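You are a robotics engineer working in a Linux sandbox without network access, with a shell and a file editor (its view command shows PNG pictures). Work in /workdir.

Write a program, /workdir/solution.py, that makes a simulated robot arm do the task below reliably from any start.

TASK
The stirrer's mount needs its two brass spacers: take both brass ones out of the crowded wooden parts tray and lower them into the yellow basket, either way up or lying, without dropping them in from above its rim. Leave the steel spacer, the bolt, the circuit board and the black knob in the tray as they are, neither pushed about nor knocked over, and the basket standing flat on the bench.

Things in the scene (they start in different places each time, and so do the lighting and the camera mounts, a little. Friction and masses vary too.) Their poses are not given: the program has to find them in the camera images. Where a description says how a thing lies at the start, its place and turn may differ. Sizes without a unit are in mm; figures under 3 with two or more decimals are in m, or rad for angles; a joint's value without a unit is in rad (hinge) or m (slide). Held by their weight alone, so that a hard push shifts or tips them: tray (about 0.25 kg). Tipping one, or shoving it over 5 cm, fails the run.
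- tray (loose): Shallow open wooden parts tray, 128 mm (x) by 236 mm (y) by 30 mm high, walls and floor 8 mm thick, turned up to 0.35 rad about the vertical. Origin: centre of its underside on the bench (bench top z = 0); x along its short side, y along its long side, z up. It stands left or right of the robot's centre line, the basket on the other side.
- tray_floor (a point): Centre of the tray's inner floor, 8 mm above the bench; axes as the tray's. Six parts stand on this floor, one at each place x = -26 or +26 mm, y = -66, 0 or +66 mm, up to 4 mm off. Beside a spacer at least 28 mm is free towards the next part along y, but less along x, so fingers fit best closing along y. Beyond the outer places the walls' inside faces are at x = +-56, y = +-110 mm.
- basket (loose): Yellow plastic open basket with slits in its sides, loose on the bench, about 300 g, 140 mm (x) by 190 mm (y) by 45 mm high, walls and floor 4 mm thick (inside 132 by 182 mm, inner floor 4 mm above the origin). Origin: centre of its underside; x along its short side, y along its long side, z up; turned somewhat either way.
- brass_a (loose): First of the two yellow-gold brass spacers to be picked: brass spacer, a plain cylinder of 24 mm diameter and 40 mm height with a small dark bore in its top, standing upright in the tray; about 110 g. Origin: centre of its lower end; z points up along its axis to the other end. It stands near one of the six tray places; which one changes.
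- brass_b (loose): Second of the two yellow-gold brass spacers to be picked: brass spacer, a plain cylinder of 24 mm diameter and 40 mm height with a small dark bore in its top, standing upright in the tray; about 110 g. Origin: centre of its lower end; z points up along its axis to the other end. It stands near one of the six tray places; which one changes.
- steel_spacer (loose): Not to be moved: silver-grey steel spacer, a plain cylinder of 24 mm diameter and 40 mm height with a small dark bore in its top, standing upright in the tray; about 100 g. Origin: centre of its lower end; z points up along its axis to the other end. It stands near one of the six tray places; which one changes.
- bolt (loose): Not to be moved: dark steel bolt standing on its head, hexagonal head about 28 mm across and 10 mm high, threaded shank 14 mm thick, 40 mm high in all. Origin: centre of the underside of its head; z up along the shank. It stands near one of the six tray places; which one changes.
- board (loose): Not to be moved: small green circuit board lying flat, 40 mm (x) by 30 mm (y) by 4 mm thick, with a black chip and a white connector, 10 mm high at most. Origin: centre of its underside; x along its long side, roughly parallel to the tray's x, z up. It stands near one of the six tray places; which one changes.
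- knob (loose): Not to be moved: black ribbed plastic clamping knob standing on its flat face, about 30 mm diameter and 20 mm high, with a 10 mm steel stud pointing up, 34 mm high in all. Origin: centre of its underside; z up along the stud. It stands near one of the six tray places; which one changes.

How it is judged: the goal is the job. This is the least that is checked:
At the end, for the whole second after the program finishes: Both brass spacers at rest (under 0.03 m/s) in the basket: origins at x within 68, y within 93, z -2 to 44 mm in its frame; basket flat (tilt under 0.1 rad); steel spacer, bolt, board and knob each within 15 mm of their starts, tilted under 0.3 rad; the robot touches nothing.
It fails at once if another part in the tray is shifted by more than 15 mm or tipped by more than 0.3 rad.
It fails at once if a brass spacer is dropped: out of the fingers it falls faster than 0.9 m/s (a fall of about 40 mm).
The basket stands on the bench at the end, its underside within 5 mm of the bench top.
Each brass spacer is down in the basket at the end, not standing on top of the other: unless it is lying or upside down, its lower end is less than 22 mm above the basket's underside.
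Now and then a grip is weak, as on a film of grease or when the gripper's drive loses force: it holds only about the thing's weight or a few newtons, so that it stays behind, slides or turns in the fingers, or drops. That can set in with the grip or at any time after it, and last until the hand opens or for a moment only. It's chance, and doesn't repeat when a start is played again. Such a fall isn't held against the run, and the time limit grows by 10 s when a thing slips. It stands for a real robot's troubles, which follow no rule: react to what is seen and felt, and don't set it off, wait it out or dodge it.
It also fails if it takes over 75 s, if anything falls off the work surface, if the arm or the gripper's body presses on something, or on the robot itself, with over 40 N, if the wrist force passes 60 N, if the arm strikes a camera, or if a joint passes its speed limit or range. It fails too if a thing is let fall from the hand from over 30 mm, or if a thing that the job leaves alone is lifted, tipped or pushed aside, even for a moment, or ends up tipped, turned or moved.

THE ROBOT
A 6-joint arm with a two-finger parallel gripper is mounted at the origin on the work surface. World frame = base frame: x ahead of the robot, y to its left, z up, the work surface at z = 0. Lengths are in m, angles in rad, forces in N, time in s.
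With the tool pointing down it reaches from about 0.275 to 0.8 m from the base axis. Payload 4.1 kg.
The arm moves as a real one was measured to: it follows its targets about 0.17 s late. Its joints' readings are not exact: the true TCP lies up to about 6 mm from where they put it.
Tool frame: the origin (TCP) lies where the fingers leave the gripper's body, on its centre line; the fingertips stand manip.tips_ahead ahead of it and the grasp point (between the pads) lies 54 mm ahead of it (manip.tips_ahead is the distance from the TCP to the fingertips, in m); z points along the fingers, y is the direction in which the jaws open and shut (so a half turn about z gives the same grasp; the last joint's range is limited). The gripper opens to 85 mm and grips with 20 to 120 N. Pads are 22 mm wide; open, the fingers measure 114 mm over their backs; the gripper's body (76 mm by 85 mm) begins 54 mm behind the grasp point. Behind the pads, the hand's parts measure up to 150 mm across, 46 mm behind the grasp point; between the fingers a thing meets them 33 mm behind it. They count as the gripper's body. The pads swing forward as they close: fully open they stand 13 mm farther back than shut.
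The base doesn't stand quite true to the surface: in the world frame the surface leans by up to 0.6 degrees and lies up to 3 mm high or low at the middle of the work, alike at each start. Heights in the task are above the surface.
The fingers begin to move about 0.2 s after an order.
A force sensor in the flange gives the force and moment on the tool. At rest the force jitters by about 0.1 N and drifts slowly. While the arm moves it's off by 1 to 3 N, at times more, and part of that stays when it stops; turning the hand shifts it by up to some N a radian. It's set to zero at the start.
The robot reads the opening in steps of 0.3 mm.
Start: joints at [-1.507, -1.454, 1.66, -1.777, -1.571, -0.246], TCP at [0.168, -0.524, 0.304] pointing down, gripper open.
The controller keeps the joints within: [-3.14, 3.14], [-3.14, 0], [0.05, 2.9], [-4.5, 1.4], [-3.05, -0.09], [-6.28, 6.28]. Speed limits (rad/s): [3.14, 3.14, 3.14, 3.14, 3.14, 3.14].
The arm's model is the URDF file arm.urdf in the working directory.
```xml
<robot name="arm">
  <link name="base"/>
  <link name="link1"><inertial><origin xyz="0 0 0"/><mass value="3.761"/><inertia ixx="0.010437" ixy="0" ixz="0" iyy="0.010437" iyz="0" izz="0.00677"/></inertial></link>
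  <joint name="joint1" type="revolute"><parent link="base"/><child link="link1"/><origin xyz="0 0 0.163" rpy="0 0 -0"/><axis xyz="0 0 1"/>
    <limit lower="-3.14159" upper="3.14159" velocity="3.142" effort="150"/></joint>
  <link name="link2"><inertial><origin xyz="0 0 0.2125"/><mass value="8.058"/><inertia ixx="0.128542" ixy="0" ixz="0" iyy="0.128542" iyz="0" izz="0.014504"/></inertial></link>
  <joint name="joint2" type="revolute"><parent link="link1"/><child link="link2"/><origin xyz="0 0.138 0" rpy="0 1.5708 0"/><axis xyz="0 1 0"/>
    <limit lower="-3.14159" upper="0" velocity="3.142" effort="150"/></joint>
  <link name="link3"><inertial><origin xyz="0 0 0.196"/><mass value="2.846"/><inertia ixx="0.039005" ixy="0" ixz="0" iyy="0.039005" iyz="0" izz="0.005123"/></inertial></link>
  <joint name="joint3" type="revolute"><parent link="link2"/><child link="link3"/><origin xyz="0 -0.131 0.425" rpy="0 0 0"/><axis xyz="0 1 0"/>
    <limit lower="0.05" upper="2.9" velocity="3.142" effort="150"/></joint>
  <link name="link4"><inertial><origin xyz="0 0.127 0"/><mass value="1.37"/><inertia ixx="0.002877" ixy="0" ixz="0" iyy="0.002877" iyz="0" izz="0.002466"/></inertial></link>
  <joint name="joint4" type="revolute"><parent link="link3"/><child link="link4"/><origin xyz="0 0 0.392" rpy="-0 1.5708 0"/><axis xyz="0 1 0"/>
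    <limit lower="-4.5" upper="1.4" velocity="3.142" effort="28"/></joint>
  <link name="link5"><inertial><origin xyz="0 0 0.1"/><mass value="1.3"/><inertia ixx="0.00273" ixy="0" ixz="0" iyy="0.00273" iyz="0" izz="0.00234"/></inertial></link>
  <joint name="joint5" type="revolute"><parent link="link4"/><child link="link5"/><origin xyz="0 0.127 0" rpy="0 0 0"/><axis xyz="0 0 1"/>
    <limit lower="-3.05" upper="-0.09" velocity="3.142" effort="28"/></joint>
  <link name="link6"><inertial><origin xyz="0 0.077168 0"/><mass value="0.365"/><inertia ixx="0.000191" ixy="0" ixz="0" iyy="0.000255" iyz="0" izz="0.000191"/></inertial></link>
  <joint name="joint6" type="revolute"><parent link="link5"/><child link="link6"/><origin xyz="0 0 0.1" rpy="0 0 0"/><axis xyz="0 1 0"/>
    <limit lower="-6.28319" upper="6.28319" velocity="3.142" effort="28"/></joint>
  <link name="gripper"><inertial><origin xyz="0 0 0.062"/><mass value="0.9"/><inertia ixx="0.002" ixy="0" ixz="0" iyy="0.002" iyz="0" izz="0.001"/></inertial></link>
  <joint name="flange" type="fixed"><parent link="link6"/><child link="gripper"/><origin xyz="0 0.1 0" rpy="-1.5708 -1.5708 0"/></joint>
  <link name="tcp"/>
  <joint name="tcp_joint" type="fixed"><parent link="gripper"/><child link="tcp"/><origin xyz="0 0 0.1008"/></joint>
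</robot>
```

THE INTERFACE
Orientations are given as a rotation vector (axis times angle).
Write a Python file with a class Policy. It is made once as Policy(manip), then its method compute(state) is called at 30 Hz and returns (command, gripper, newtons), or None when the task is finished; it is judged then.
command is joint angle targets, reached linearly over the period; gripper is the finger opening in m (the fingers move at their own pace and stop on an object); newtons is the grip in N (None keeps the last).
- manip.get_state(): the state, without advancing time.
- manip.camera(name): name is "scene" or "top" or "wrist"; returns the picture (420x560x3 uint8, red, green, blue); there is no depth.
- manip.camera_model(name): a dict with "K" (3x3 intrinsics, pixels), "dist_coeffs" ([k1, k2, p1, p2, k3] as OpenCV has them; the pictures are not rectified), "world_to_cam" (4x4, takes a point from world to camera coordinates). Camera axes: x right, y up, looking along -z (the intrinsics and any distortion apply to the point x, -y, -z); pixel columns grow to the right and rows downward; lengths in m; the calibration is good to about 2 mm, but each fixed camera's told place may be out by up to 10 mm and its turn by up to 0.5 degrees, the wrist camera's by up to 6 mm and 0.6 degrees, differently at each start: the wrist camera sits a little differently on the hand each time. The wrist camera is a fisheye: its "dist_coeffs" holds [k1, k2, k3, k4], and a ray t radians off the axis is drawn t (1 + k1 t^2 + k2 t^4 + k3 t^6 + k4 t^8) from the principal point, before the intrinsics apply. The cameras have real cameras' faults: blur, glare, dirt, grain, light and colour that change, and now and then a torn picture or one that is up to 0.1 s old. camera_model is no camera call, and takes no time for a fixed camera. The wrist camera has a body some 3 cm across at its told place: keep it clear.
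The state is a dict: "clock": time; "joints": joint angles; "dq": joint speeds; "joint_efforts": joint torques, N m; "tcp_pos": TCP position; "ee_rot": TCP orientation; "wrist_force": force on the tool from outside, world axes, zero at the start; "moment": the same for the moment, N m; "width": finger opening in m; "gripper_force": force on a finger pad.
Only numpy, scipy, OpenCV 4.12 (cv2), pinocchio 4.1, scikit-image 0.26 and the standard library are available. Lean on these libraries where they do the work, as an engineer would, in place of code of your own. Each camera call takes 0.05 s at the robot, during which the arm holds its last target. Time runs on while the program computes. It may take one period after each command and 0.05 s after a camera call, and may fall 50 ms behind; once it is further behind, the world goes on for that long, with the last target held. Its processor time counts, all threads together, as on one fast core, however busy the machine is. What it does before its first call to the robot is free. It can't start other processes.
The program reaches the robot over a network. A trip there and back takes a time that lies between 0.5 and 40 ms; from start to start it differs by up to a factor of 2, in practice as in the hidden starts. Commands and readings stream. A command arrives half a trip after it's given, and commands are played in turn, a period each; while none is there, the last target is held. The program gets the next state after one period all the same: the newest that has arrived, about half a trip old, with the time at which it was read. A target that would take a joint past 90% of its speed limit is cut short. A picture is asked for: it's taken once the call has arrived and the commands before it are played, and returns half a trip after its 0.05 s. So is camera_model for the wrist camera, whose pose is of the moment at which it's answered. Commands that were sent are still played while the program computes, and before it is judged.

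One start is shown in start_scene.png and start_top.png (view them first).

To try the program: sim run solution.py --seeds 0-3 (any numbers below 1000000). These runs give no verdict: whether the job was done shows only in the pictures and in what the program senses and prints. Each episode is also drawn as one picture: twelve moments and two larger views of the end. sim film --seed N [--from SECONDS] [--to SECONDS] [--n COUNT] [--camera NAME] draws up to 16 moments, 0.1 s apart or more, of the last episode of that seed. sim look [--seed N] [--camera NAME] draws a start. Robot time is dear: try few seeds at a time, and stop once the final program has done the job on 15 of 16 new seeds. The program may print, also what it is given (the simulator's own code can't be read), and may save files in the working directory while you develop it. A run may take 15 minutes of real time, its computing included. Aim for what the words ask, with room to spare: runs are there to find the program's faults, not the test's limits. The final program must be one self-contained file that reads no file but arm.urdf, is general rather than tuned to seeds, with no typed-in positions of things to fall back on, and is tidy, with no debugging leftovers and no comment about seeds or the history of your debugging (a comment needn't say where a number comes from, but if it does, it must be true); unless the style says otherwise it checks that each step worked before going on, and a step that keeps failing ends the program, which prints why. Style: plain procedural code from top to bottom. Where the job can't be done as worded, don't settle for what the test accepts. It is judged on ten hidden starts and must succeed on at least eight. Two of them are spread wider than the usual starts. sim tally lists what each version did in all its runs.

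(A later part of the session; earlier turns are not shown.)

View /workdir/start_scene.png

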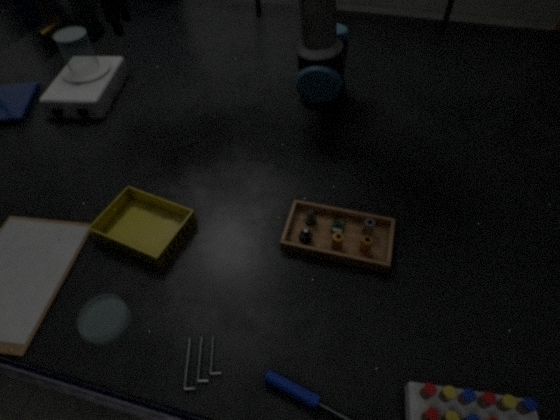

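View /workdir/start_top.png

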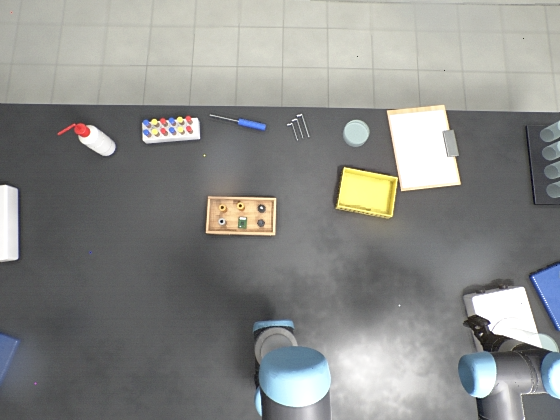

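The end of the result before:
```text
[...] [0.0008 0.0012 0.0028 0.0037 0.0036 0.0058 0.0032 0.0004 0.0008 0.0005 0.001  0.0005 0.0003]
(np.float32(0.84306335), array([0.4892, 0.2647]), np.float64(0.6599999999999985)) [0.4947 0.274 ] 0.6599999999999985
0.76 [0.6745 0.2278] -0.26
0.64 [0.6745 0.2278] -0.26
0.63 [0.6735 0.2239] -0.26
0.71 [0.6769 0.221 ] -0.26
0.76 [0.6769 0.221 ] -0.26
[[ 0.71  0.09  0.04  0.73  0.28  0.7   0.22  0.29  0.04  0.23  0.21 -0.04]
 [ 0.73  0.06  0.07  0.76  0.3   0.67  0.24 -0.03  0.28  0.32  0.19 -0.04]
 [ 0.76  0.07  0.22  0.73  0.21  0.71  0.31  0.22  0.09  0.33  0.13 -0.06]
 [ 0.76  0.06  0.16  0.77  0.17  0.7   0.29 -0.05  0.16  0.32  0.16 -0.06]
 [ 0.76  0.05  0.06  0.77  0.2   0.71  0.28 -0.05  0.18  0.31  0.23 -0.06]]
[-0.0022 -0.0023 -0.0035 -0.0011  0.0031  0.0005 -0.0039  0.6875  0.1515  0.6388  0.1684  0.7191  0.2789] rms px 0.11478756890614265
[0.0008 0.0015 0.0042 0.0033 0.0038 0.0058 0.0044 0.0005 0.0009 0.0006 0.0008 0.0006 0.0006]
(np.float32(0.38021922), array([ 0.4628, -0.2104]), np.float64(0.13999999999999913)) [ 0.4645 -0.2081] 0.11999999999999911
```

```bash
cd /workdir; cat > base.py <<'E'
"""Move the two brass spacers from the wooden tray into the yellow basket.

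The top camera finds tray and basket roughly. Wrist pictures from several sides then
give the spacers' places and the error of the wrist camera's mount. Each spacer is
gripped, watched on its way, set down by touch and looked for in the basket; one that
slips is found again and fetched.

Functions that move the arm are generators: each `yield` is one control period.
"""
from types import SimpleNamespace

import cv2
import numpy as np
import pinocchio as pin
from scipy.optimize import least_squares, minimize
from scipy.spatial.transform import Rotation

cv2.setNumThreads(1)

DT = 1 / 30
TRAY = SimpleNamespace(name="tray", size=np.array([0.128, 0.236]), rim=0.030, wall=0.008)
BASKET = SimpleNamespace(name="basket", size=np.array([0.140, 0.190]), rim=0.045, wall=0.004)
PLACES = np.array([[x, y] for x in (-0.026, 0.026) for y in (-0.066, 0.0, 0.066)])
RADIUS, LENGTH = 0.012, 0.040

# Heights of the hand are those of the shut fingertips above the bench.
TRAVEL_Z = 0.095        # clears everything even if the spacer hangs by its very end
LOOK_Z = 0.100
GRIP_DEPTH = 0.027      # fingertips below the top of an upright spacer
FINGER_GAP = 0.007      # between each pad and the spacer on the way down
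GRIP_N = 25.0
TOUCH_N = 4.0
WIDE_OPEN = 0.085

MODEL = pin.buildModelFromUrdf("arm.urdf")
DATA = MODEL.createData()
TCP = MODEL.getFrameId("tcp")


class Failure(Exception):
    """A step that keeps failing; it ends the program."""


# ---------------------------------------------------------------- geometry

def rot2(angle):
    c, s = np.cos(angle), np.sin(angle)
    return np.array([[c, -s], [s, c]])


def to_world(box, xy):
    return box.centre + np.asarray(xy) @ rot2(box.yaw).T


def to_box(box, xy):
    return (np.asarray(xy) - box.centre) @ rot2(box.yaw)


def is_inside(box, xy):
    return np.all(np.abs(to_box(box, xy)) < box.size / 2 - box.wall, axis=-1)


def tcp_pose(q):
    pin.framesForwardKinematics(MODEL, DATA, q)
    return DATA.oMf[TCP].homogeneous.copy()


def solve_joints(bot, pose, q):
    """Joints near q that put the fingertips at pose = (x, y, z, yaw), pointing down."""
    position = pose[:3] + [0, 0, bot.manip.tips_ahead]
    turn = Rotation.from_euler("xz", [np.pi, pose[3]]).as_matrix()
    for _ in range(30):
        now = tcp_pose(q)
        error = np.r_[position - now[:3, 3], pin.log3(turn @ now[:3, :3].T)]
        if np.abs(error).max() < 1e-6:
            return q
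        jacobian = pin.computeFrameJacobian(MODEL, DATA, q, TCP, pin.LOCAL_WORLD_ALIGNED)
        q = q + np.linalg.solve(jacobian, error)
    raise Failure(f"the hand cannot reach {pose[:3].round(3)}")


# ---------------------------------------------------------------- motion

def wait(seconds):
    for _ in range(round(seconds / DT)):
        yield


def set_pose(bot, pose):
    bot.q = solve_joints(bot, pose, bot.q)
    bot.pose = pose


def move(bot, xy=None, z=None, yaw=None, speed=0.5, stop=None):
    """Minimum-jerk straight move. Returns False if stop() cut it short."""
    start, goal = bot.pose, bot.pose.copy()
    for part, value in ((slice(0, 2), xy), (2, z), (3, yaw)):
        if value is not None:
            goal[part] = value
    distance = np.linalg.norm((goal - start)[:3])
    path = [bot.q]
    for share in np.linspace(0, 1, 9)[1:]:
        path.append(solve_joints(bot, start + share * (goal - start), path[-1]))
    joint_travel = 8 * np.abs(np.diff(path, axis=0)).max()
    seconds = max(1.875 * distance / speed, np.sqrt(5.8 * distance / 2.0),
                  1.875 * joint_travel / 2.3, np.sqrt(5.8 * joint_travel / 8.0), DT)
    for t in np.linspace(0, 1, int(np.ceil(seconds / DT)) + 1)[1:]:
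        if stop is not None and stop():
            return False
        set_pose(bot, start + t ** 3 * (10 - 15 * t + 6 * t * t) * (goal - start))
        yield
    return True


def settle(bot):
    """Wait until the arm has caught up with its target."""
    for _ in range(45):
        yield
        lag = np.abs(bot.state["joints"] - bot.q).max()
        if lag < 3e-4 and np.abs(bot.state["dq"]).max() < 0.01:
            return


def measured_z(bot):
    return bot.state["tcp_pos"][2] - bot.manip.tips_ahead


def lower(bot, z_end, z_slow, fast=0.04, slow=0.012):
    """Go straight down to z_end, slowly below z_slow. Returns True, and stays at that
    height, if something is touched on the way."""
    yield from settle(bot)
    rest = bot.state["wrist_force"][2]
    while measured_z(bot) > z_end + 0.0005:
        if bot.state["wrist_force"][2] - rest > TOUCH_N:
            set_pose(bot, np.r_[bot.pose[:2], measured_z(bot) + 0.0005, bot.pose[3]])
            yield from settle(bot)
            return True
        step = (fast if bot.pose[2] > z_slow else slow) * DT
        set_pose(bot, np.r_[bot.pose[:2], max(z_end, bot.pose[2] - step), bot.pose[3]])
        yield
    return False


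def set_fingers(bot, opening):
    """Order an opening and wait until the fingers have got there or have stopped."""
    bot.opening = opening
    yield from wait(0.3)
    widths = []
    while len(widths) < 45 and (len(widths) < 4 or np.ptp(widths[-4:]) > 0.0004):
        widths.append(bot.state["width"])
        yield


# ---------------------------------------------------------------- pictures

def take_view(bot, camera, frames=3):
    """A picture with its camera model. The median drops a torn or stale frame."""
    model = bot.manip.camera_model(camera)
    pictures = [bot.manip.camera(camera) for _ in range(frames)]
    return SimpleNamespace(image=np.median(pictures, axis=0).astype(np.float32),
                           K=np.asarray(model["K"]), dist=np.asarray(model["dist_coeffs"]),
                           told=np.asarray(model["world_to_cam"]),
                           fix=bot.mount_fix if camera == "wrist" else np.eye(4))


def look_from(bot, xy, z, yaw):
    """Take a wrist picture with the camera (not the fingers) above xy."""
    yield from move(bot, xy - rot2(yaw) @ bot.camera_offset, z, yaw)
    yield from settle(bot)
    return take_view(bot, "wrist")


def project(view, points):
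    """Pixels of world points (any leading shape)."""
    to_camera = view.fix @ view.told
    x, y, z = np.moveaxis((points @ to_camera[:3, :3].T + to_camera[:3, 3]) * [1, -1, -1], -1, 0)
    if len(view.dist) == 4:
        off_axis = np.hypot(x, y) + 1e-12
        angle = np.arctan2(off_axis, z)
        scale = angle * np.polyval([*view.dist[::-1], 1], angle ** 2) / off_axis
        u, v = x * scale, y * scale
    else:
        k1, k2, p1, p2, k3 = view.dist
        x, y = x / z, y / z
        r2 = x * x + y * y
        scale = np.polyval([k3, k2, k1, 1], r2)
        u = x * scale + 2 * p1 * x * y + p2 * (r2 + 2 * x * x)
        v = y * scale + 2 * p2 * x * y + p1 * (r2 + 2 * y * y)
    return np.stack([u, v], -1) * np.diag(view.K)[:2] + view.K[:2, 2]


def grid(half, step):
    axes = [np.arange(-round(h / step), round(h / step) + 1) * step for h in np.broadcast_to(half, 2)]
    return np.stack(np.meshgrid(*axes, indexing="ij"), -1)


def sample(view, image, xy, z):
    """Plan view: the image as drawn on a grid of world places at height z."""
    pixels = project(view, np.dstack([xy, np.broadcast_to(z, xy.shape[:2])])).astype(np.float32)
    return cv2.remap(image, pixels, None, cv2.INTER_LINEAR, borderMode=cv2.BORDER_REPLICATE)


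# ---------------------------------------------------------------- tray and basket

def match_rim(view, kind, centre, reach, yaws, step, ground=0.0):
    """The box whose rim best fits the edges between warm colours and the grey bench."""
    a, b = np.round(kind.size / 2 / step).astype(int)
    warmth = view.image @ np.float32([1, 0.5, -1])
    local = grid(kind.size / 2 + reach, step)
    best = SimpleNamespace(score=-np.inf)
    for yaw in yaws:
        xy = centre + local @ rot2(yaw).T
        plan = cv2.GaussianBlur(sample(view, warmth, xy, ground + kind.rim), (0, 0), 1)
        gx, gy = cv2.Sobel(plan, -1, 0, 1, scale=1 / 8), cv2.Sobel(plan, -1, 1, 0, scale=1 / 8)
        strength = np.hypot(gx, gy) + 6
        ex, ey = cv2.blur(gx / strength, (2 * b + 1, 1)), cv2.blur(gy / strength, (1, 2 * a + 1))
        sides = np.stack([ex[:-2 * a, b:-b], -ex[2 * a:, b:-b], ey[a:-a, :-2 * b], -ey[a:-a, 2 * b:]])
        score = (sides.mean(0) + sides.min(0)) / 2
        peak = np.unravel_index(score.argmax(), score.shape)
        if score[peak] > best.score:
            best = SimpleNamespace(**{**vars(kind), "score": score[peak], "yaw": yaw, "ground": ground,
                                      "centre": xy[a:-a, b:-b][peak]})
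    return best


def find_boxes(bot):
    """Tray and basket from the top camera, searched for over the arm's reach ahead."""
    for _ in range(4):
        view = take_view(bot, "top")
        tray, basket = (match_rim(view, kind, np.array([0.52, 0.0]), np.array([0.30, 0.46]),
                                  np.arange(-1.02, 1.03, 0.06), 0.004) for kind in (TRAY, BASKET))
        if min(tray.score, basket.score) > 0.45 and np.linalg.norm(tray.centre - basket.centre) > 0.12:
            return tray, basket
        yield from wait(0.5)
    raise Failure("the top camera does not show both tray and basket")


def refine_box(view, box, grounds):
    yaws = box.yaw + np.arange(-0.06, 0.061, 0.02)
    fit = max((match_rim(view, box, box.centre, 0.036, yaws, 0.002, ground) for ground in grounds),
              key=lambda fit: fit.score)
    return fit if fit.score > 0.4 else None


# ---------------------------------------------------------------- upright spacers

def find_bore(view, xy, z, reach):
    """The best dark disc in a bright ring near xy at height z: its contrast, its place,
    and how yellow the ring is."""
    step = 0.0005
    patch_xy = grid(RADIUS, step)
    radius, bearing = np.linalg.norm(patch_xy, axis=-1), np.arctan2(patch_xy[..., 1], patch_xy[..., 0])
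    ring = (radius > 0.0075) & (radius < 0.0105)
    places = xy + grid(reach + RADIUS, step)
    plan = sample(view, view.image, places, z)
    masks = [radius < 0.005] + [ring & (np.cos(bearing - k * np.pi / 3) > 0.85) for k in range(6)]
    core, *sectors = (cv2.matchTemplate(plan[..., 0].copy(), np.float32(mask / mask.sum()), cv2.TM_CCORR)
                      for mask in masks)
    contrast = (np.min(sectors, 0) - core) / (np.mean(sectors, 0) + 10)
    i, j = np.unravel_index(contrast.argmax(), contrast.shape)
    window = np.s_[i:i + len(radius), j:j + len(radius)]
    red, _, blue = np.median(plan[window][ring], axis=0)
    dark = np.clip((red + core[i, j]) / 2 - plan[window][..., 0], 0, max(1, (red - core[i, j]) / 4))
    place = np.average(places[window].reshape(-1, 2), axis=0, weights=(dark * (radius < 0.009)).ravel() + 1e-9)
    return SimpleNamespace(contrast=contrast[i, j], xy=place, yellow=(red - blue) / (red + blue + 1))


def calibrate(views, bores, top):
    """Bundle adjustment over bores[view][spacer]: the camera mount's correction, the
    spacers' places, the height of their tops, and the typical misfit in pixels."""
    seen = [project(view, np.array([[*bore.xy, top] for bore in row])) for view, row in zip(views, bores)]
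    weights = np.array([[bore.contrast > 0.2 for bore in row] for row in bores])[..., None] / 0.3
    spread = np.array([0.003] * 3 + [0.006] * 3 + [0.004])

    def mount_fix(x):
        return pin.SE3(pin.exp3(x[3:6]), x[:3]).homogeneous

    def residuals(x):
        points = np.c_[x[7:].reshape(-1, 2), np.full(len(bores[0]), top + x[6])]
        drawn = [project(SimpleNamespace(**{**vars(view), "fix": mount_fix(x)}), points) for view in views]
        return np.r_[((np.array(drawn) - seen) * weights).ravel(), x[:7] / spread]

    guess = np.median([[bore.xy for bore in row] for row in bores], axis=0)
    fit = least_squares(residuals, np.r_[np.zeros(7), guess.ravel()], x_scale=0.001, loss="soft_l1")
    return mount_fix(fit.x), fit.x[7:].reshape(-1, 2), top + fit.x[6], 0.3 * np.mean(np.abs(fit.fun[:-7]))


def survey_tray(bot, tray):
    """Look at the tray from several sides and calibrate the wrist camera on the spacers.
    Returns the tray and the places of the two brass spacers."""
    top = tray.wall + LENGTH
    for rise in (0.0, 0.02):
        views, bores = [], []
        for turn, along in ((-np.pi, 0.0), (-np.pi / 2, 0.0), (0.0, -0.055), (0.0, 0.055)):
            view = yield from look_from(bot, to_world(tray, [0, along]), LOOK_Z + rise, tray.yaw + turn)
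            seen = refine_box(view, tray, [0.0]) or tray
            views.append(view)
            bores.append([find_bore(view, place, top, 0.013) for place in to_world(seen, PLACES)])
        contrast = np.median([[bore.contrast for bore in row] for row in bores], axis=0)
        yellow = np.median([[bore.yellow for bore in row] for row in bores], axis=0)
        spacers = sorted(np.argsort(contrast)[-3:], key=lambda k: -yellow[k])
        fix, places, height, misfit = calibrate(views, [[row[k] for k in spacers] for row in bores], top)
        told_apart = yellow[spacers[1]] - yellow[spacers[2]] > 0.06
        if contrast[spacers].min() > 0.25 and told_apart and misfit < 0.6:
            bot.mount_fix = views[-1].fix = fix
            tray = refine_box(views[-1], tray, [height - top]) or tray
            tray.ground = height - top
            return tray, list(places[:2])
    raise Failure("cannot make out two brass spacers and a steel one in the tray")

E
cat > main1.py <<'E'

def job(bot):
    tray, basket = yield from find_boxes(bot)
    yield from move(bot, basket.centre - rot2(basket.yaw - np.pi / 2) @ bot.camera_offset, 0.17, basket.yaw - np.pi / 2)
    bview = yield from look_from(bot, basket.centre, 0.13, basket.yaw - np.pi / 2)
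    tray, brass = yield from survey_tray(bot, tray)
    bview.fix = bot.mount_fix
    basket = refine_box(bview, basket, tray.ground + np.arange(-0.006, 0.0061, 0.003))
    print(bot.state['clock'], tray, basket, brass, bot.mount_fix)
    for k, xy in enumerate(brass):
        top = tray.ground + tray.wall + LENGTH
        bot.opening = 2 * (RADIUS + FINGER_GAP)
        yield from move(bot, xy, TRAVEL_Z, tray.yaw)
        yield from move(bot, z=top + 0.015)
        yield from settle(bot)
        b = find_bore(take_view(bot, "wrist"), xy, top, 0.012)
        print('hover', b.contrast, b.xy - xy, b.yellow)
        t = yield from lower(bot, top - GRIP_DEPTH, 0)
        yield from set_fingers(bot, 0.0)
        print('grip', bot.state['clock'], t, bot.state['width'], bot.state['gripper_force'], bot.state['wrist_force'])
        yield from move(bot, z=TRAVEL_Z, speed=0.2)
        yield from settle(bot)
        b = find_bore(take_view(bot, "wrist"), xy, TRAVEL_Z + GRIP_DEPTH, 0.012)
        print('held', b.contrast, rot2(-tray.yaw) @ (b.xy - xy), b.yellow)
        spot = to_world(basket, [0, 0.04 * (2 * k - 1)])
        yield from move(bot, spot, yaw=basket.yaw)
        z = basket.ground + basket.wall + LENGTH - GRIP_DEPTH
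        yield from move(bot, z=z + 0.03)
        t = yield from lower(bot, z - 0.009, z + 0.008)
        print('place', bot.state['clock'], t, measured_z(bot) - z, bot.state['wrist_force'])
        yield from set_fingers(bot, 0.045)
        yield from move(bot, z=TRAVEL_Z, speed=0.2)
        yield from settle(bot)
        b = find_bore(take_view(bot, "wrist"), spot, basket.ground + basket.wall + LENGTH, 0.012)
        print('placed', b.contrast, rot2(-basket.yaw) @ (b.xy - spot), b.yellow)

E
cat > tail.py <<'E'

class Policy:
    def __init__(self, manip):
        state = manip.get_state()
        q = np.array(state["joints"])
        hand = tcp_pose(q)
        yaw = np.arctan2(hand[1, 0], hand[0, 0])
        camera = np.linalg.inv(manip.camera_model("wrist")["world_to_cam"])[:2, 3]
        self.bot = SimpleNamespace(
            manip=manip, state=state, q=q, opening=WIDE_OPEN, mount_fix=np.eye(4),
            pose=np.r_[hand[:3, 3] - [0, 0, manip.tips_ahead], yaw],
            camera_offset=rot2(-yaw) @ (camera - hand[:2, 3]))
        self.steps = job(self.bot)

    def compute(self, state):
        self.bot.state = state
        try:
            next(self.steps)
        except StopIteration:
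            return None
        except Failure as why:
            print(f"Stopped: {why}")
            return None
        return self.bot.q, self.bot.opening, GRIP_N
E
cat > log.py <<'E'

import pickle
_P = Policy; _tv = take_view; LOG = dict(views=[], st=[], extra={})
def take_view(bot, camera, frames=3):
    v = _tv(bot, camera, frames); v.t = bot.state['clock']; v.pose = bot.pose.copy(); LOG['views'].append(v); return v
class Policy(_P):
    def compute(self, state):
        LOG['st'].append(np.r_[state['clock'], state['tcp_pos'], state['wrist_force'], state['width'], state['gripper_force'], self.bot.pose])
        try: r = _P.compute(self, state)
        except Exception:
            import traceback; traceback.print_exc(); r = None
        if r is None:
            LOG['fix'] = self.bot.mount_fix
            for v in LOG['views']: v.image = v.image.astype(np.uint8)
            n = 'd/r_%d.pkl' % (int(LOG['views'][0].image.sum()) % 100000); pickle.dump(LOG, open(n, 'wb')); print(n)
        return r
E
cat base.py main1.py tail.py log.py > dev.py; sim run dev.py --seeds 0-1
```

```text
seed 0: ran (21.0 s, 0.29 s of it while the program computed)
  peaks (forces smoothed over 0.04 s; joint_speed as a share of its limit): {'wrist_N': 1.62, 'joint_speed': 0.71}
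  printed:
    Stopped: cannot make out two brass spacers and a steel one in the tray
    d/r_95745.pkl
seed 1: ran (36.1 s, 0.33 s of it while the program computed)
  peaks (forces smoothed over 0.04 s; joint_speed as a share of its limit): {'wrist_N': 10.64, 'joint_speed': 0.68}
  printed:
    12.3833 namespace(name='tray', size=array([0.128, 0.236]), rim=0.03, wall=0.008, score=np.float32(0.8187451), yaw=np.float64(0.5000000000000013), ground=np.float64(-0.0024108909780695895), centre=array([ 0.56226222, -0.1020531 ])) namespace(name='basket', size=array([0.14, 0.19]), rim=0.045, wall=0.004, score=np.float32(0.8659626), yaw=np.float64(0.100000000000001), ground=np.float64(-0.0024108909780695895), centre=array([0.49336452, 0.28470242])) [array([ 0.58729301, -0.089988  ]), array([ 0.56733756, -0.17384537])] [[ 9.99870647e-01  1.41468230e-02  7.65222267e-03 -1.83874008e-03]
     [-1.41390047e-02  9.99899462e-01 -1.07483800e-03 -1.69158833e-03]
     [-7.66665887e-03  9.66504157e-04  9.99970144e-01 -2.10802881e-03]
     [ 0.00000000e+00  0.00000000e+00  0.00000000e+00  1.00000000e+00]]
    hover 0.51329094 [0.00039079 0.00046304] 0.27905765
    grip 16.075 False 0.022980999999999998 27.42481917142868 [0.23158005 5.72948707 1.45127052]
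    held 0.47767156 [ 1.11136815e-03 -1.66795995e-05] 0.2946923
    place 21.1667 True 0.0023586176531439386 [ 1.25940267  4.5093323  -1.18053461]
    placed 0.5476638 [-0.00044941 -0.0006572 ] 0.28204736
    hover 0.45616964 [0.00054017 0.00056635] 0.23824222
    grip 27.3833 False 0.022980999999999998 27.276802361011505 [0.49589904 5.76749645 1.45392198]
    held 0.5109864 [ 1.48125886e-03 -6.25318354e-05] 0.2889047
    place 32.975 True 0.003286110185229705 [ 1.0377852   4.6645393  -0.35320028]
    placed 0.572996 [-0.00051899 -0.00057961] 0.27380607
    d/r_72133.pkl
seed 0 drawn, picture: /workdir/pics/film_6_0.png
seed 1 drawn, picture: /workdir/pics/film_6_1.png
2 run
```

```bash
cd /workdir; cat > show.py <<'E'
import sys,pickle,cv2,numpy as np
L=pickle.load(open(sys.argv[1],'rb')); V=L['views']
if len(sys.argv)>2: V=[V[i] for i in eval(sys.argv[2])]
I=[cv2.putText(v.image[40:340,80:480,::-1].copy(),'%.1f'%v.t,(5,20),0,.6,(0,0,255),2) for v in V]
while len(I)%4: I.append(0*I[0])
cv2.imwrite(sys.argv[3] if len(sys.argv)>3 else 'm.png',np.vstack([np.hstack(I[k:k+4]) for k in range(0,len(I),4)]))
E
python show.py d/r_95745.pkl; python show.py d/r_72133.pkl 'range(12)' m2.png
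```

View /workdir/m.png

View /workdir/m2.png

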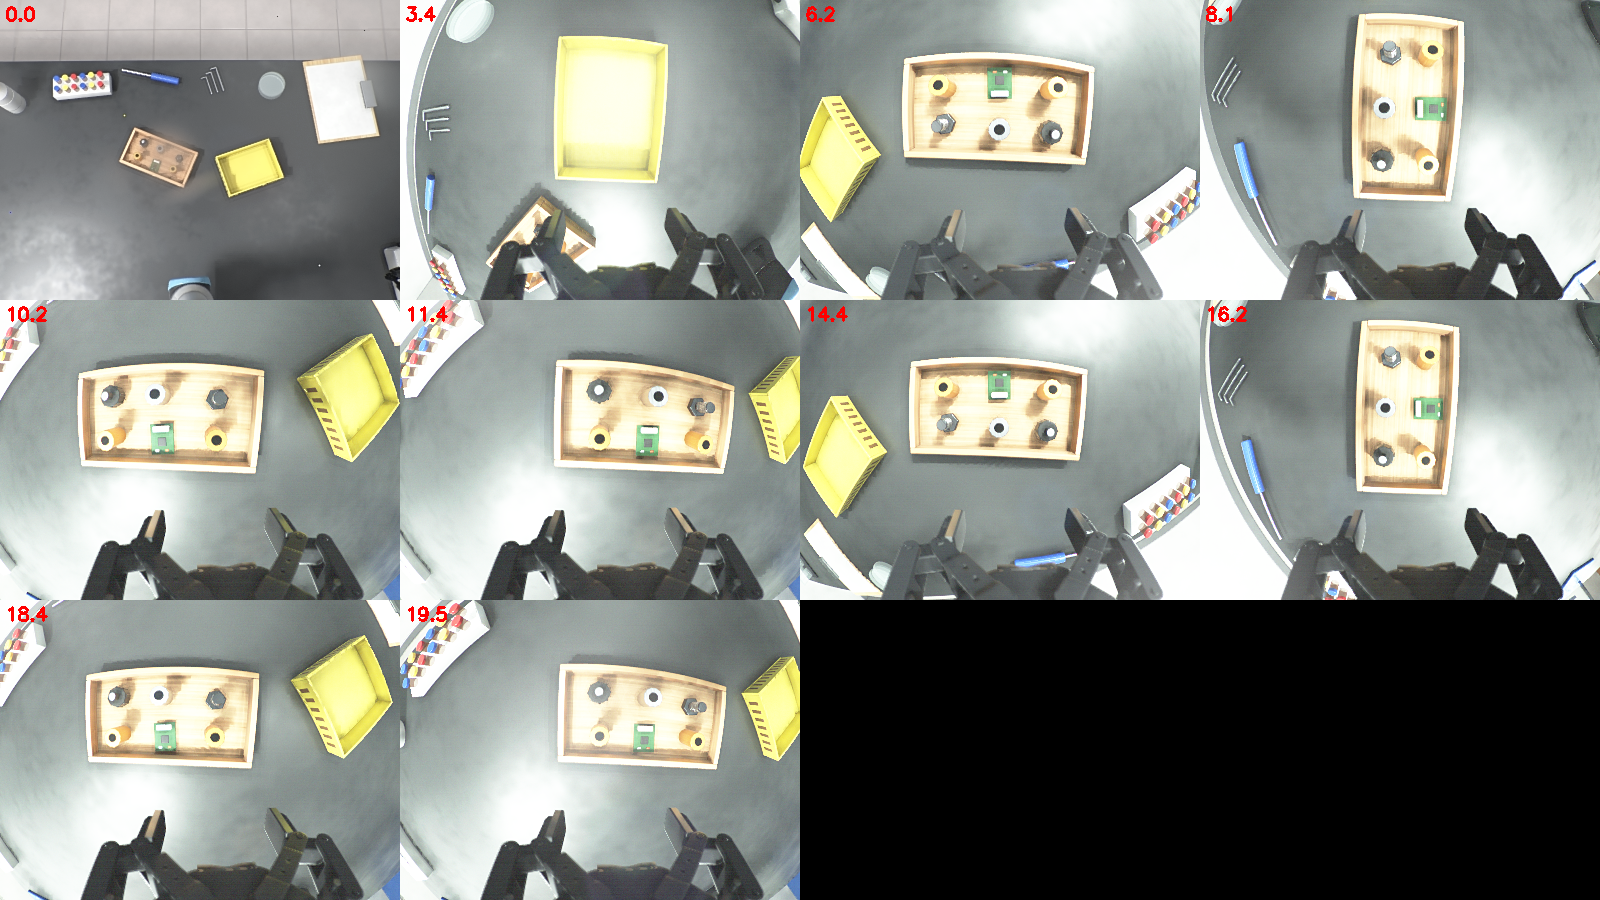

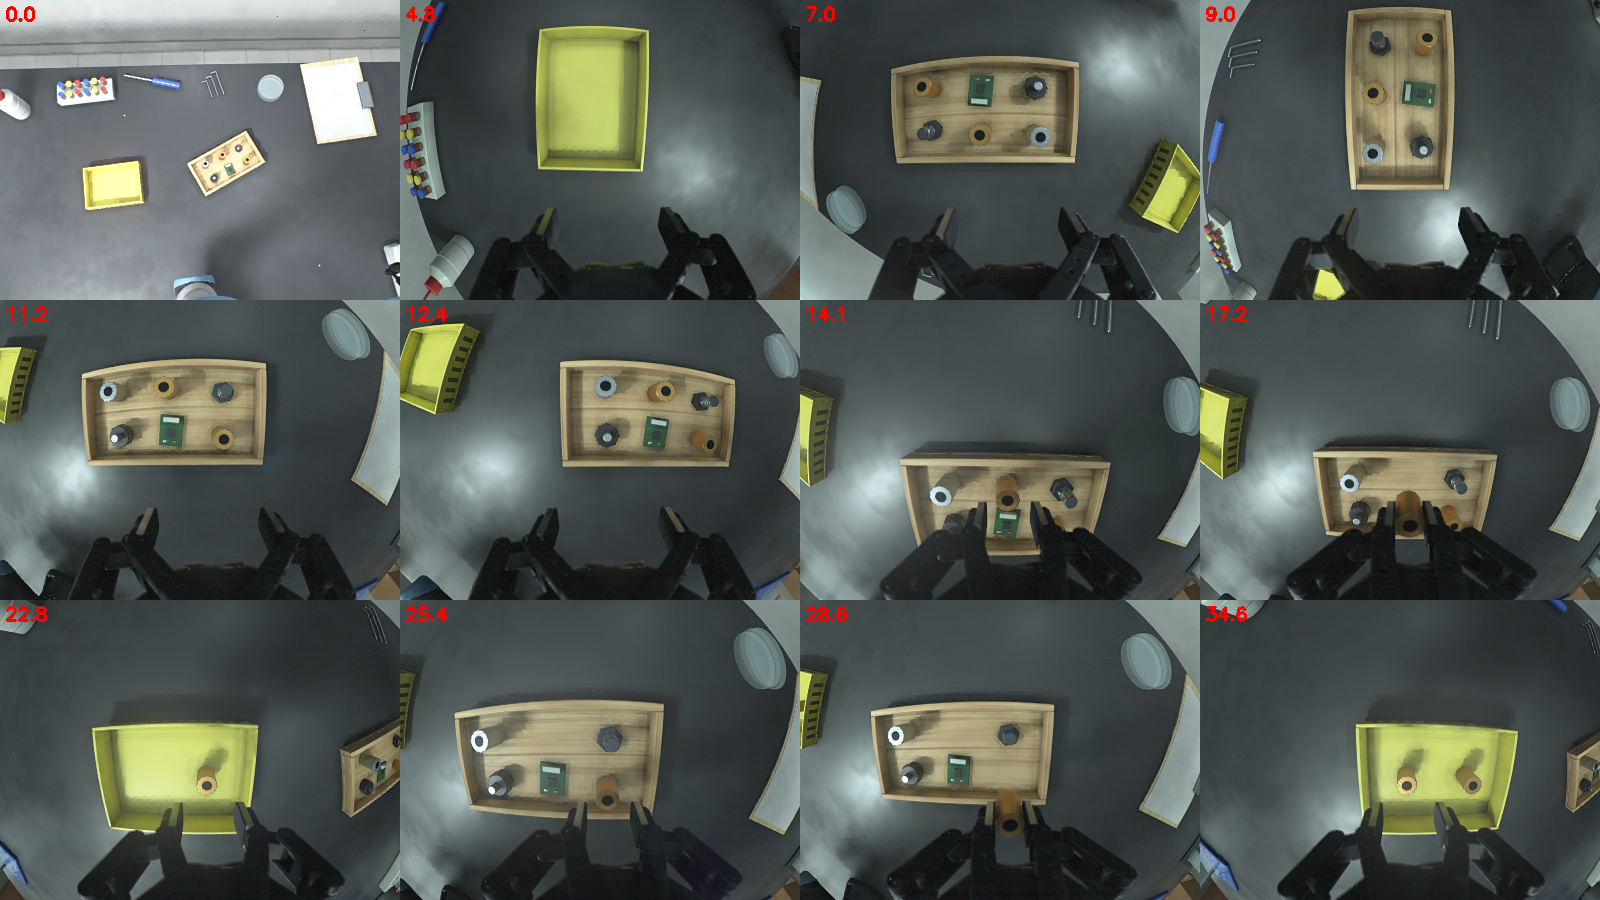

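```bash
cd /workdir; cat > t4.py <<'E'
exec(open('base.py').read())
import pickle
np.set_printoptions(precision=2,suppress=True,linewidth=150)
for f in ('d/r_95745.pkl',):
    V=pickle.load(open(f,'rb'))['views']
    for v in V: v.image=v.image.astype(np.float32)
    tray=match_rim(V[0],TRAY,np.array([0.52, 0.0]), np.array([0.30, 0.46]),np.arange(-1.02, 1.03, 0.06), 0.004)
    for v in V[2:10]:
        s=refine_box(v,tray,[0]); B=[find_bore(v,p,.048,.013) for p in to_world(s,PLACES)]
        print(np.array([b.contrast for b in B]),np.array([b.yellow for b in B]))
E
python t4.py
sed -i 's/yellow = np.median(\[\[bore.yellow/yellow = np.max([[bore.yellow/' base.py
cat > main2.py <<'E'

TILT=[0.0]
def solve_joints(bot, pose, q):
    turn = Rotation.from_euler("xyz", [np.pi, TILT[0], pose[3]]).as_matrix()
    position = pose[:3] - turn[:,2]*bot.manip.tips_ahead
    for _ in range(30):
        now = tcp_pose(q)
        error = np.r_[position - now[:3, 3], pin.log3(turn @ now[:3, :3].T)]
        if np.abs(error).max() < 1e-6: return q
        q = q + np.linalg.solve(pin.computeFrameJacobian(MODEL, DATA, q, TCP, pin.LOCAL_WORLD_ALIGNED), error)
def tilt(bot,a):
    a0=TILT[0]
    for t in np.linspace(0,1,36):
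        TILT[0]=a0+(a-a0)*t*t*(3-2*t); set_pose(bot,bot.pose); yield
def topple(bot, xy, floor, yaw, a=-0.72):
    yield from move(bot, xy, yaw=yaw)
    yield from tilt(bot,a)
    yield from move(bot, z=floor+0.035)
    yield from lower(bot, floor+0.022, 0)
    yield from set_fingers(bot, 0.04)
    yield from wait(.3)
    yield from move(bot, z=TRAVEL_Z)
    yield from tilt(bot,0)
def job(bot):
    tray, basket = yield from find_boxes(bot)
    bview = yield from look_from(bot, basket.centre, 0.13, basket.yaw - np.pi / 2)
    tray, brass = yield from survey_tray(bot, tray)
    bview.fix = bot.mount_fix
    basket = refine_box(bview, basket, tray.ground + np.arange(-0.006, 0.0061, 0.003))
    LOG['extra'].update(tray=tray,basket=basket,brass=brass,cases=[])
    for k, xy in enumerate(brass):
        top = tray.ground + tray.wall + LENGTH
        bot.opening = 2 * (RADIUS + FINGER_GAP)
        yield from move(bot, xy, TRAVEL_Z, tray.yaw)
        yield from move(bot, z=top + 0.015)
        t = yield from lower(bot, top - GRIP_DEPTH, 0)
        yield from set_fingers(bot, 0.0)
        yield from move(bot, z=TRAVEL_Z, speed=0.2)
        if k==0:
            spot=(to_world(basket,[0,0]) if tray.centre[1]>0 else to_world(tray,[-.13,0]))
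            yield from topple(bot, spot, tray.ground+.004, basket.yaw+.3)
        else:
            spot=xy
            yield from topple(bot, xy, tray.ground+.008, tray.yaw+(-np.pi/2 if to_box(tray,xy)[1]>0 else np.pi/2))
        bot.opening=WIDE_OPEN
        n=len(LOG['views'])
        for d in ([0.05,0],[-.03,.05],[-.03,-.05]):
            yield from look_from(bot, spot+d, 0.13, tray.yaw)
        for d in ([0.03,0],[-.03,.05],[-.03,-.05]):
            yield from look_from(bot, spot+d, 0.08, tray.yaw)
        LOG['extra']['cases'].append((spot,n))

E
cat base.py main2.py tail.py log.py > dev.py; sim run dev.py --seeds 0-1
```

```text
[0.65 0.08 0.57 0.15 0.65 0.21] [ 0.15  0.15  0.04  0.09 -0.01  0.11]
[0.63 0.08 0.53 0.17 0.64 0.2 ] [ 0.15  0.12  0.02  0.09 -0.01  0.16]
[0.68 0.07 0.54 0.1  0.62 0.12] [ 0.2   0.18  0.02  0.12 -0.01  0.01]
[0.65 0.1  0.66 0.28 0.66 0.24] [ 0.18  0.1   0.15  0.18 -0.01  0.2 ]
[0.64 0.07 0.57 0.18 0.65 0.21] [ 0.15  0.09  0.05  0.12 -0.01  0.11]
[0.63 0.07 0.54 0.18 0.64 0.24] [ 0.14  0.14  0.02  0.11 -0.01  0.14]
[0.65 0.04 0.54 0.11 0.61 0.16] [ 0.15 -0.03  0.02  0.07 -0.    0.03]
[0.61 0.03 0.41 0.2  0.52 0.13] [ 0.16  0.02  0.05  0.12 -0.01  0.12]
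seed 0: ran (47.92 s, 0.26 s of it while the program computed)
  peaks (forces smoothed over 0.04 s; joint_speed as a share of its limit): {'wrist_N': 2.62, 'joint_speed': 0.69}
  printed:
    d/r_95745.pkl
seed 1: ran (47.57 s, 0.22 s of it while the program computed)
  peaks (forces smoothed over 0.04 s; joint_speed as a share of its limit): {'wrist_N': 2.68, 'joint_speed': 0.68}
  printed:
    d/r_72133.pkl
seed 0 drawn, picture: /workdir/pics/film_8_0.png
seed 1 drawn, picture: /workdir/pics/film_8_1.png
2 run
```

```bash
cd /workdir; mv d/r_95745.pkl d/f0.pkl; mv d/r_72133.pkl d/f1.pkl; python show.py d/f0.pkl 'range(6,18)'; python show.py d/f1.pkl 'range(6,18)' m2.png
```

View /workdir/m.png

View /workdir/m2.png

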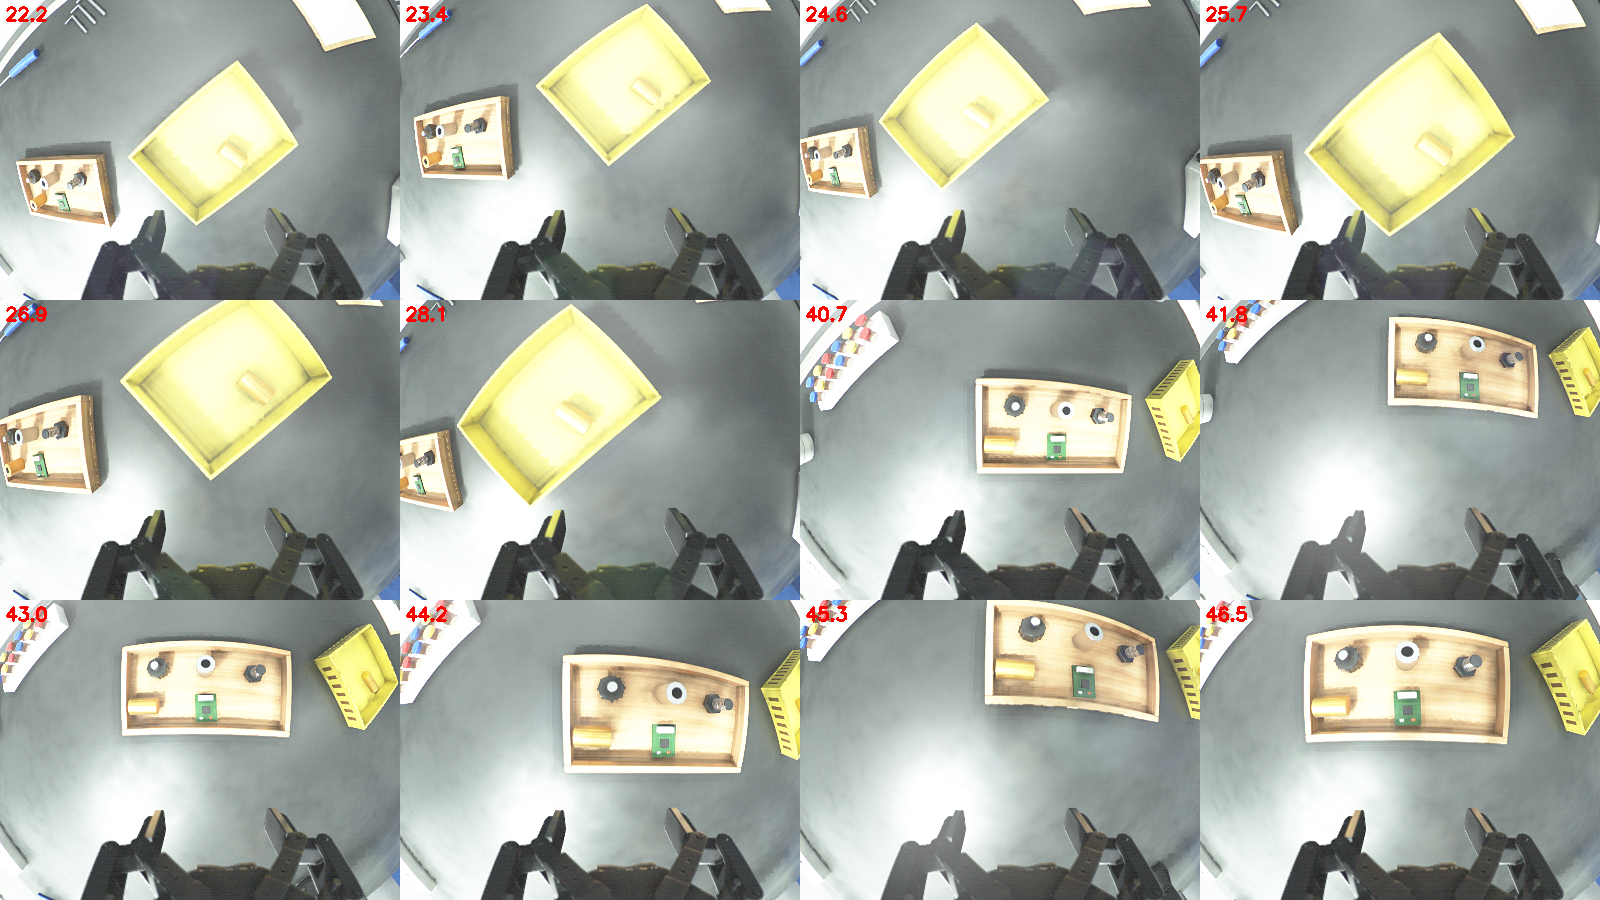

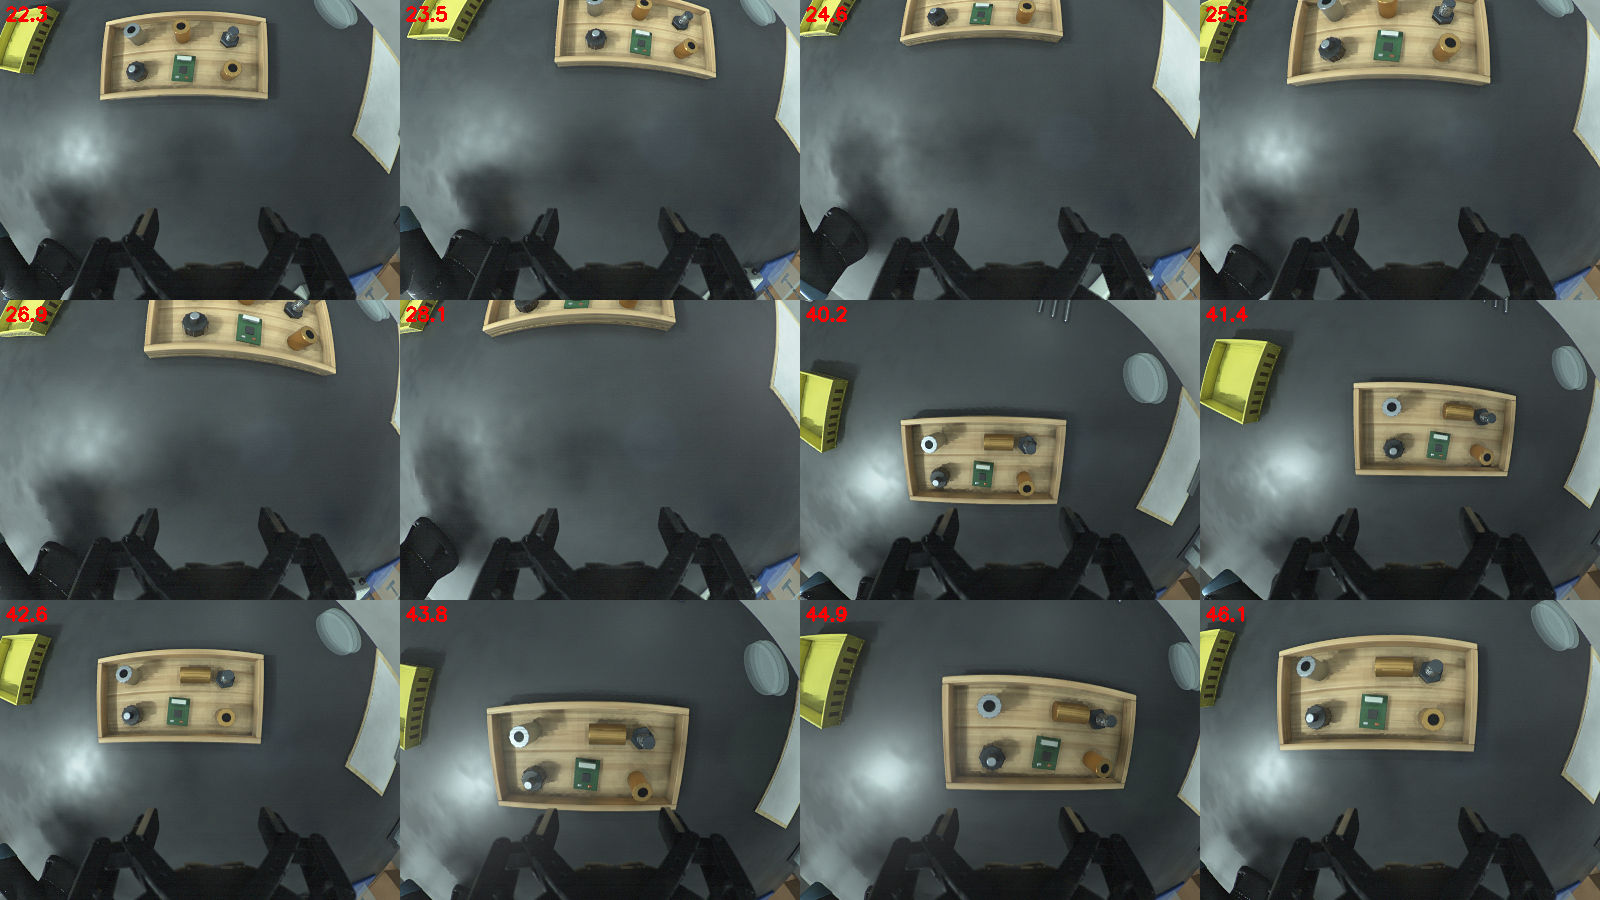

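```bash
cd /workdir; cat > t5.py <<'E'
exec(open('base.py').read())
import pickle
np.set_printoptions(precision=4,suppress=True,linewidth=150)
L=pickle.load(open('d/f1.pkl','rb')); S=np.array(L['st']); print(S[(S[:,0]>14.3)&(S[:,0]<17.3)][::2][:,[0,3,6,7,8]])
R=[]
for f,c in (('d/f0.pkl',0),('d/f0.pkl',1),('d/f1.pkl',1)):
    L=pickle.load(open(f,'rb')); spot,n=L['extra']['cases'][c]; row=[]
    P=[sample(v,v.image.astype(np.float32),spot+grid(.1,.001),.018) for v in L['views'][n+3:n+6]]
    def nz(a): a=a-np.percentile(a,1); return np.dstack([np.clip(a/np.percentile(a,99.7)*255,0,255)]*3)
    row=P[:]
    l=[np.log(p+20) for p in P]
    row+=[nz(np.mean([x[...,0]-x[...,2] for x in l],0)),nz(np.mean([x[...,1]-x[...,2] for x in l],0)),nz(np.mean([x[...,0]-x[...,1] for x in l],0)),nz(np.mean([x[...,0]-x[...,2] for x in P],0))]
    R.append(np.hstack(row))
cv2.imwrite('m.png',cv2.resize(np.vstack(R)[...,::-1].astype(np.uint8),None,fx=1.3,fy=1.3))
E
python t5.py
```

View /workdir/m.png

```text
[[14.3333  0.1039  0.4477  0.0381  0.    ]
 [14.4     0.1013  0.4923  0.0381  0.    ]
 [14.4667  0.0986 -0.0451  0.0381  0.    ]
 [14.5333  0.096  -0.006   0.0381  0.    ]
 [14.6     0.0937 -0.2102  0.0381  0.    ]
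 [14.6667  0.0924  0.15    0.0381  0.    ]
 [14.7333  0.0918  0.3195  0.0381  0.    ]
 [14.8     0.0915  0.1865  0.0381  0.    ]
 [14.8667  0.0913  0.1822  0.0381  0.    ]
 [14.9333  0.0913  0.4198  0.0381  0.    ]
 [15.      0.0912  0.1942  0.0343  0.    ]
 [15.0667  0.0912  1.6694  0.0247  0.9396]
 [15.1333  0.0913  1.8928  0.023  27.274 ]
 [15.2     0.0913  1.7049  0.023  27.2726]
 [15.2667  0.0913  1.8037  0.023  27.303 ]
 [15.3333  0.0913 -0.074   0.0237 11.9583]
 [15.4     0.0916 -0.2385  0.024   2.6071]
 [15.4667  0.0932 -0.765   0.024   1.7146]
 [15.5333  0.0971 -1.2621  0.024   1.4782]
 [15.6     0.1038 -1.2368  0.024   1.052 ]
 [15.6667  0.1131 -1.2154  0.0237  1.1883]
 [15.7333  0.1241 -1.1178  0.0158  0.    ]
 [15.8     0.1357 -0.6831  0.0051  0.    ]
 [15.8667  0.1464  0.4326  0.      0.    ]
 [15.9333  0.1551  1.0439  0.      0.    ]
 [16.      0.1611  0.7154  0.      0.    ]
 [16.0667  0.1645 -0.0122  0.      0.    ]
 [16.1333  0.1661 -0.2318  0.      0.    ]
 [16.2     0.1669  0.1693  0.      0.    ]
 [16.2667  0.1673 -0.2556  0.      0.    ]
 [16.3333  0.1677  0.5666  0.      0.    ]
 [16.4     0.168   0.2716  0.      0.    ]
 [16.4667  0.1682 -0.9777  0.      0.    ]
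 [16.5333  0.1683 -0.3576  0.      0.    ]
 [16.6     0.1682 -0.2523  0.      0.    ]
 [16.6667  0.168   0.1264  0.      0.    ]
 [16.7333  0.1679  0.1549  0.      0.    ]
 [16.8     0.1678  0.0317  0.      0.    ]
 [16.8667  0.1677 -0.1468  0.      0.    ]
 [16.9333  0.1675  0.5025  0.      0.    ]
 [17.      0.1672  0.7921  0.      0.    ]
 [17.0667  0.1667  0.2563  0.      0.    ]
 [17.1333  0.166   0.9447  0.      0.    ]
 [17.2     0.1651  0.3838  0.      0.    ]
 [17.2667  0.1639  0.7338  0.      0.    ]]
```

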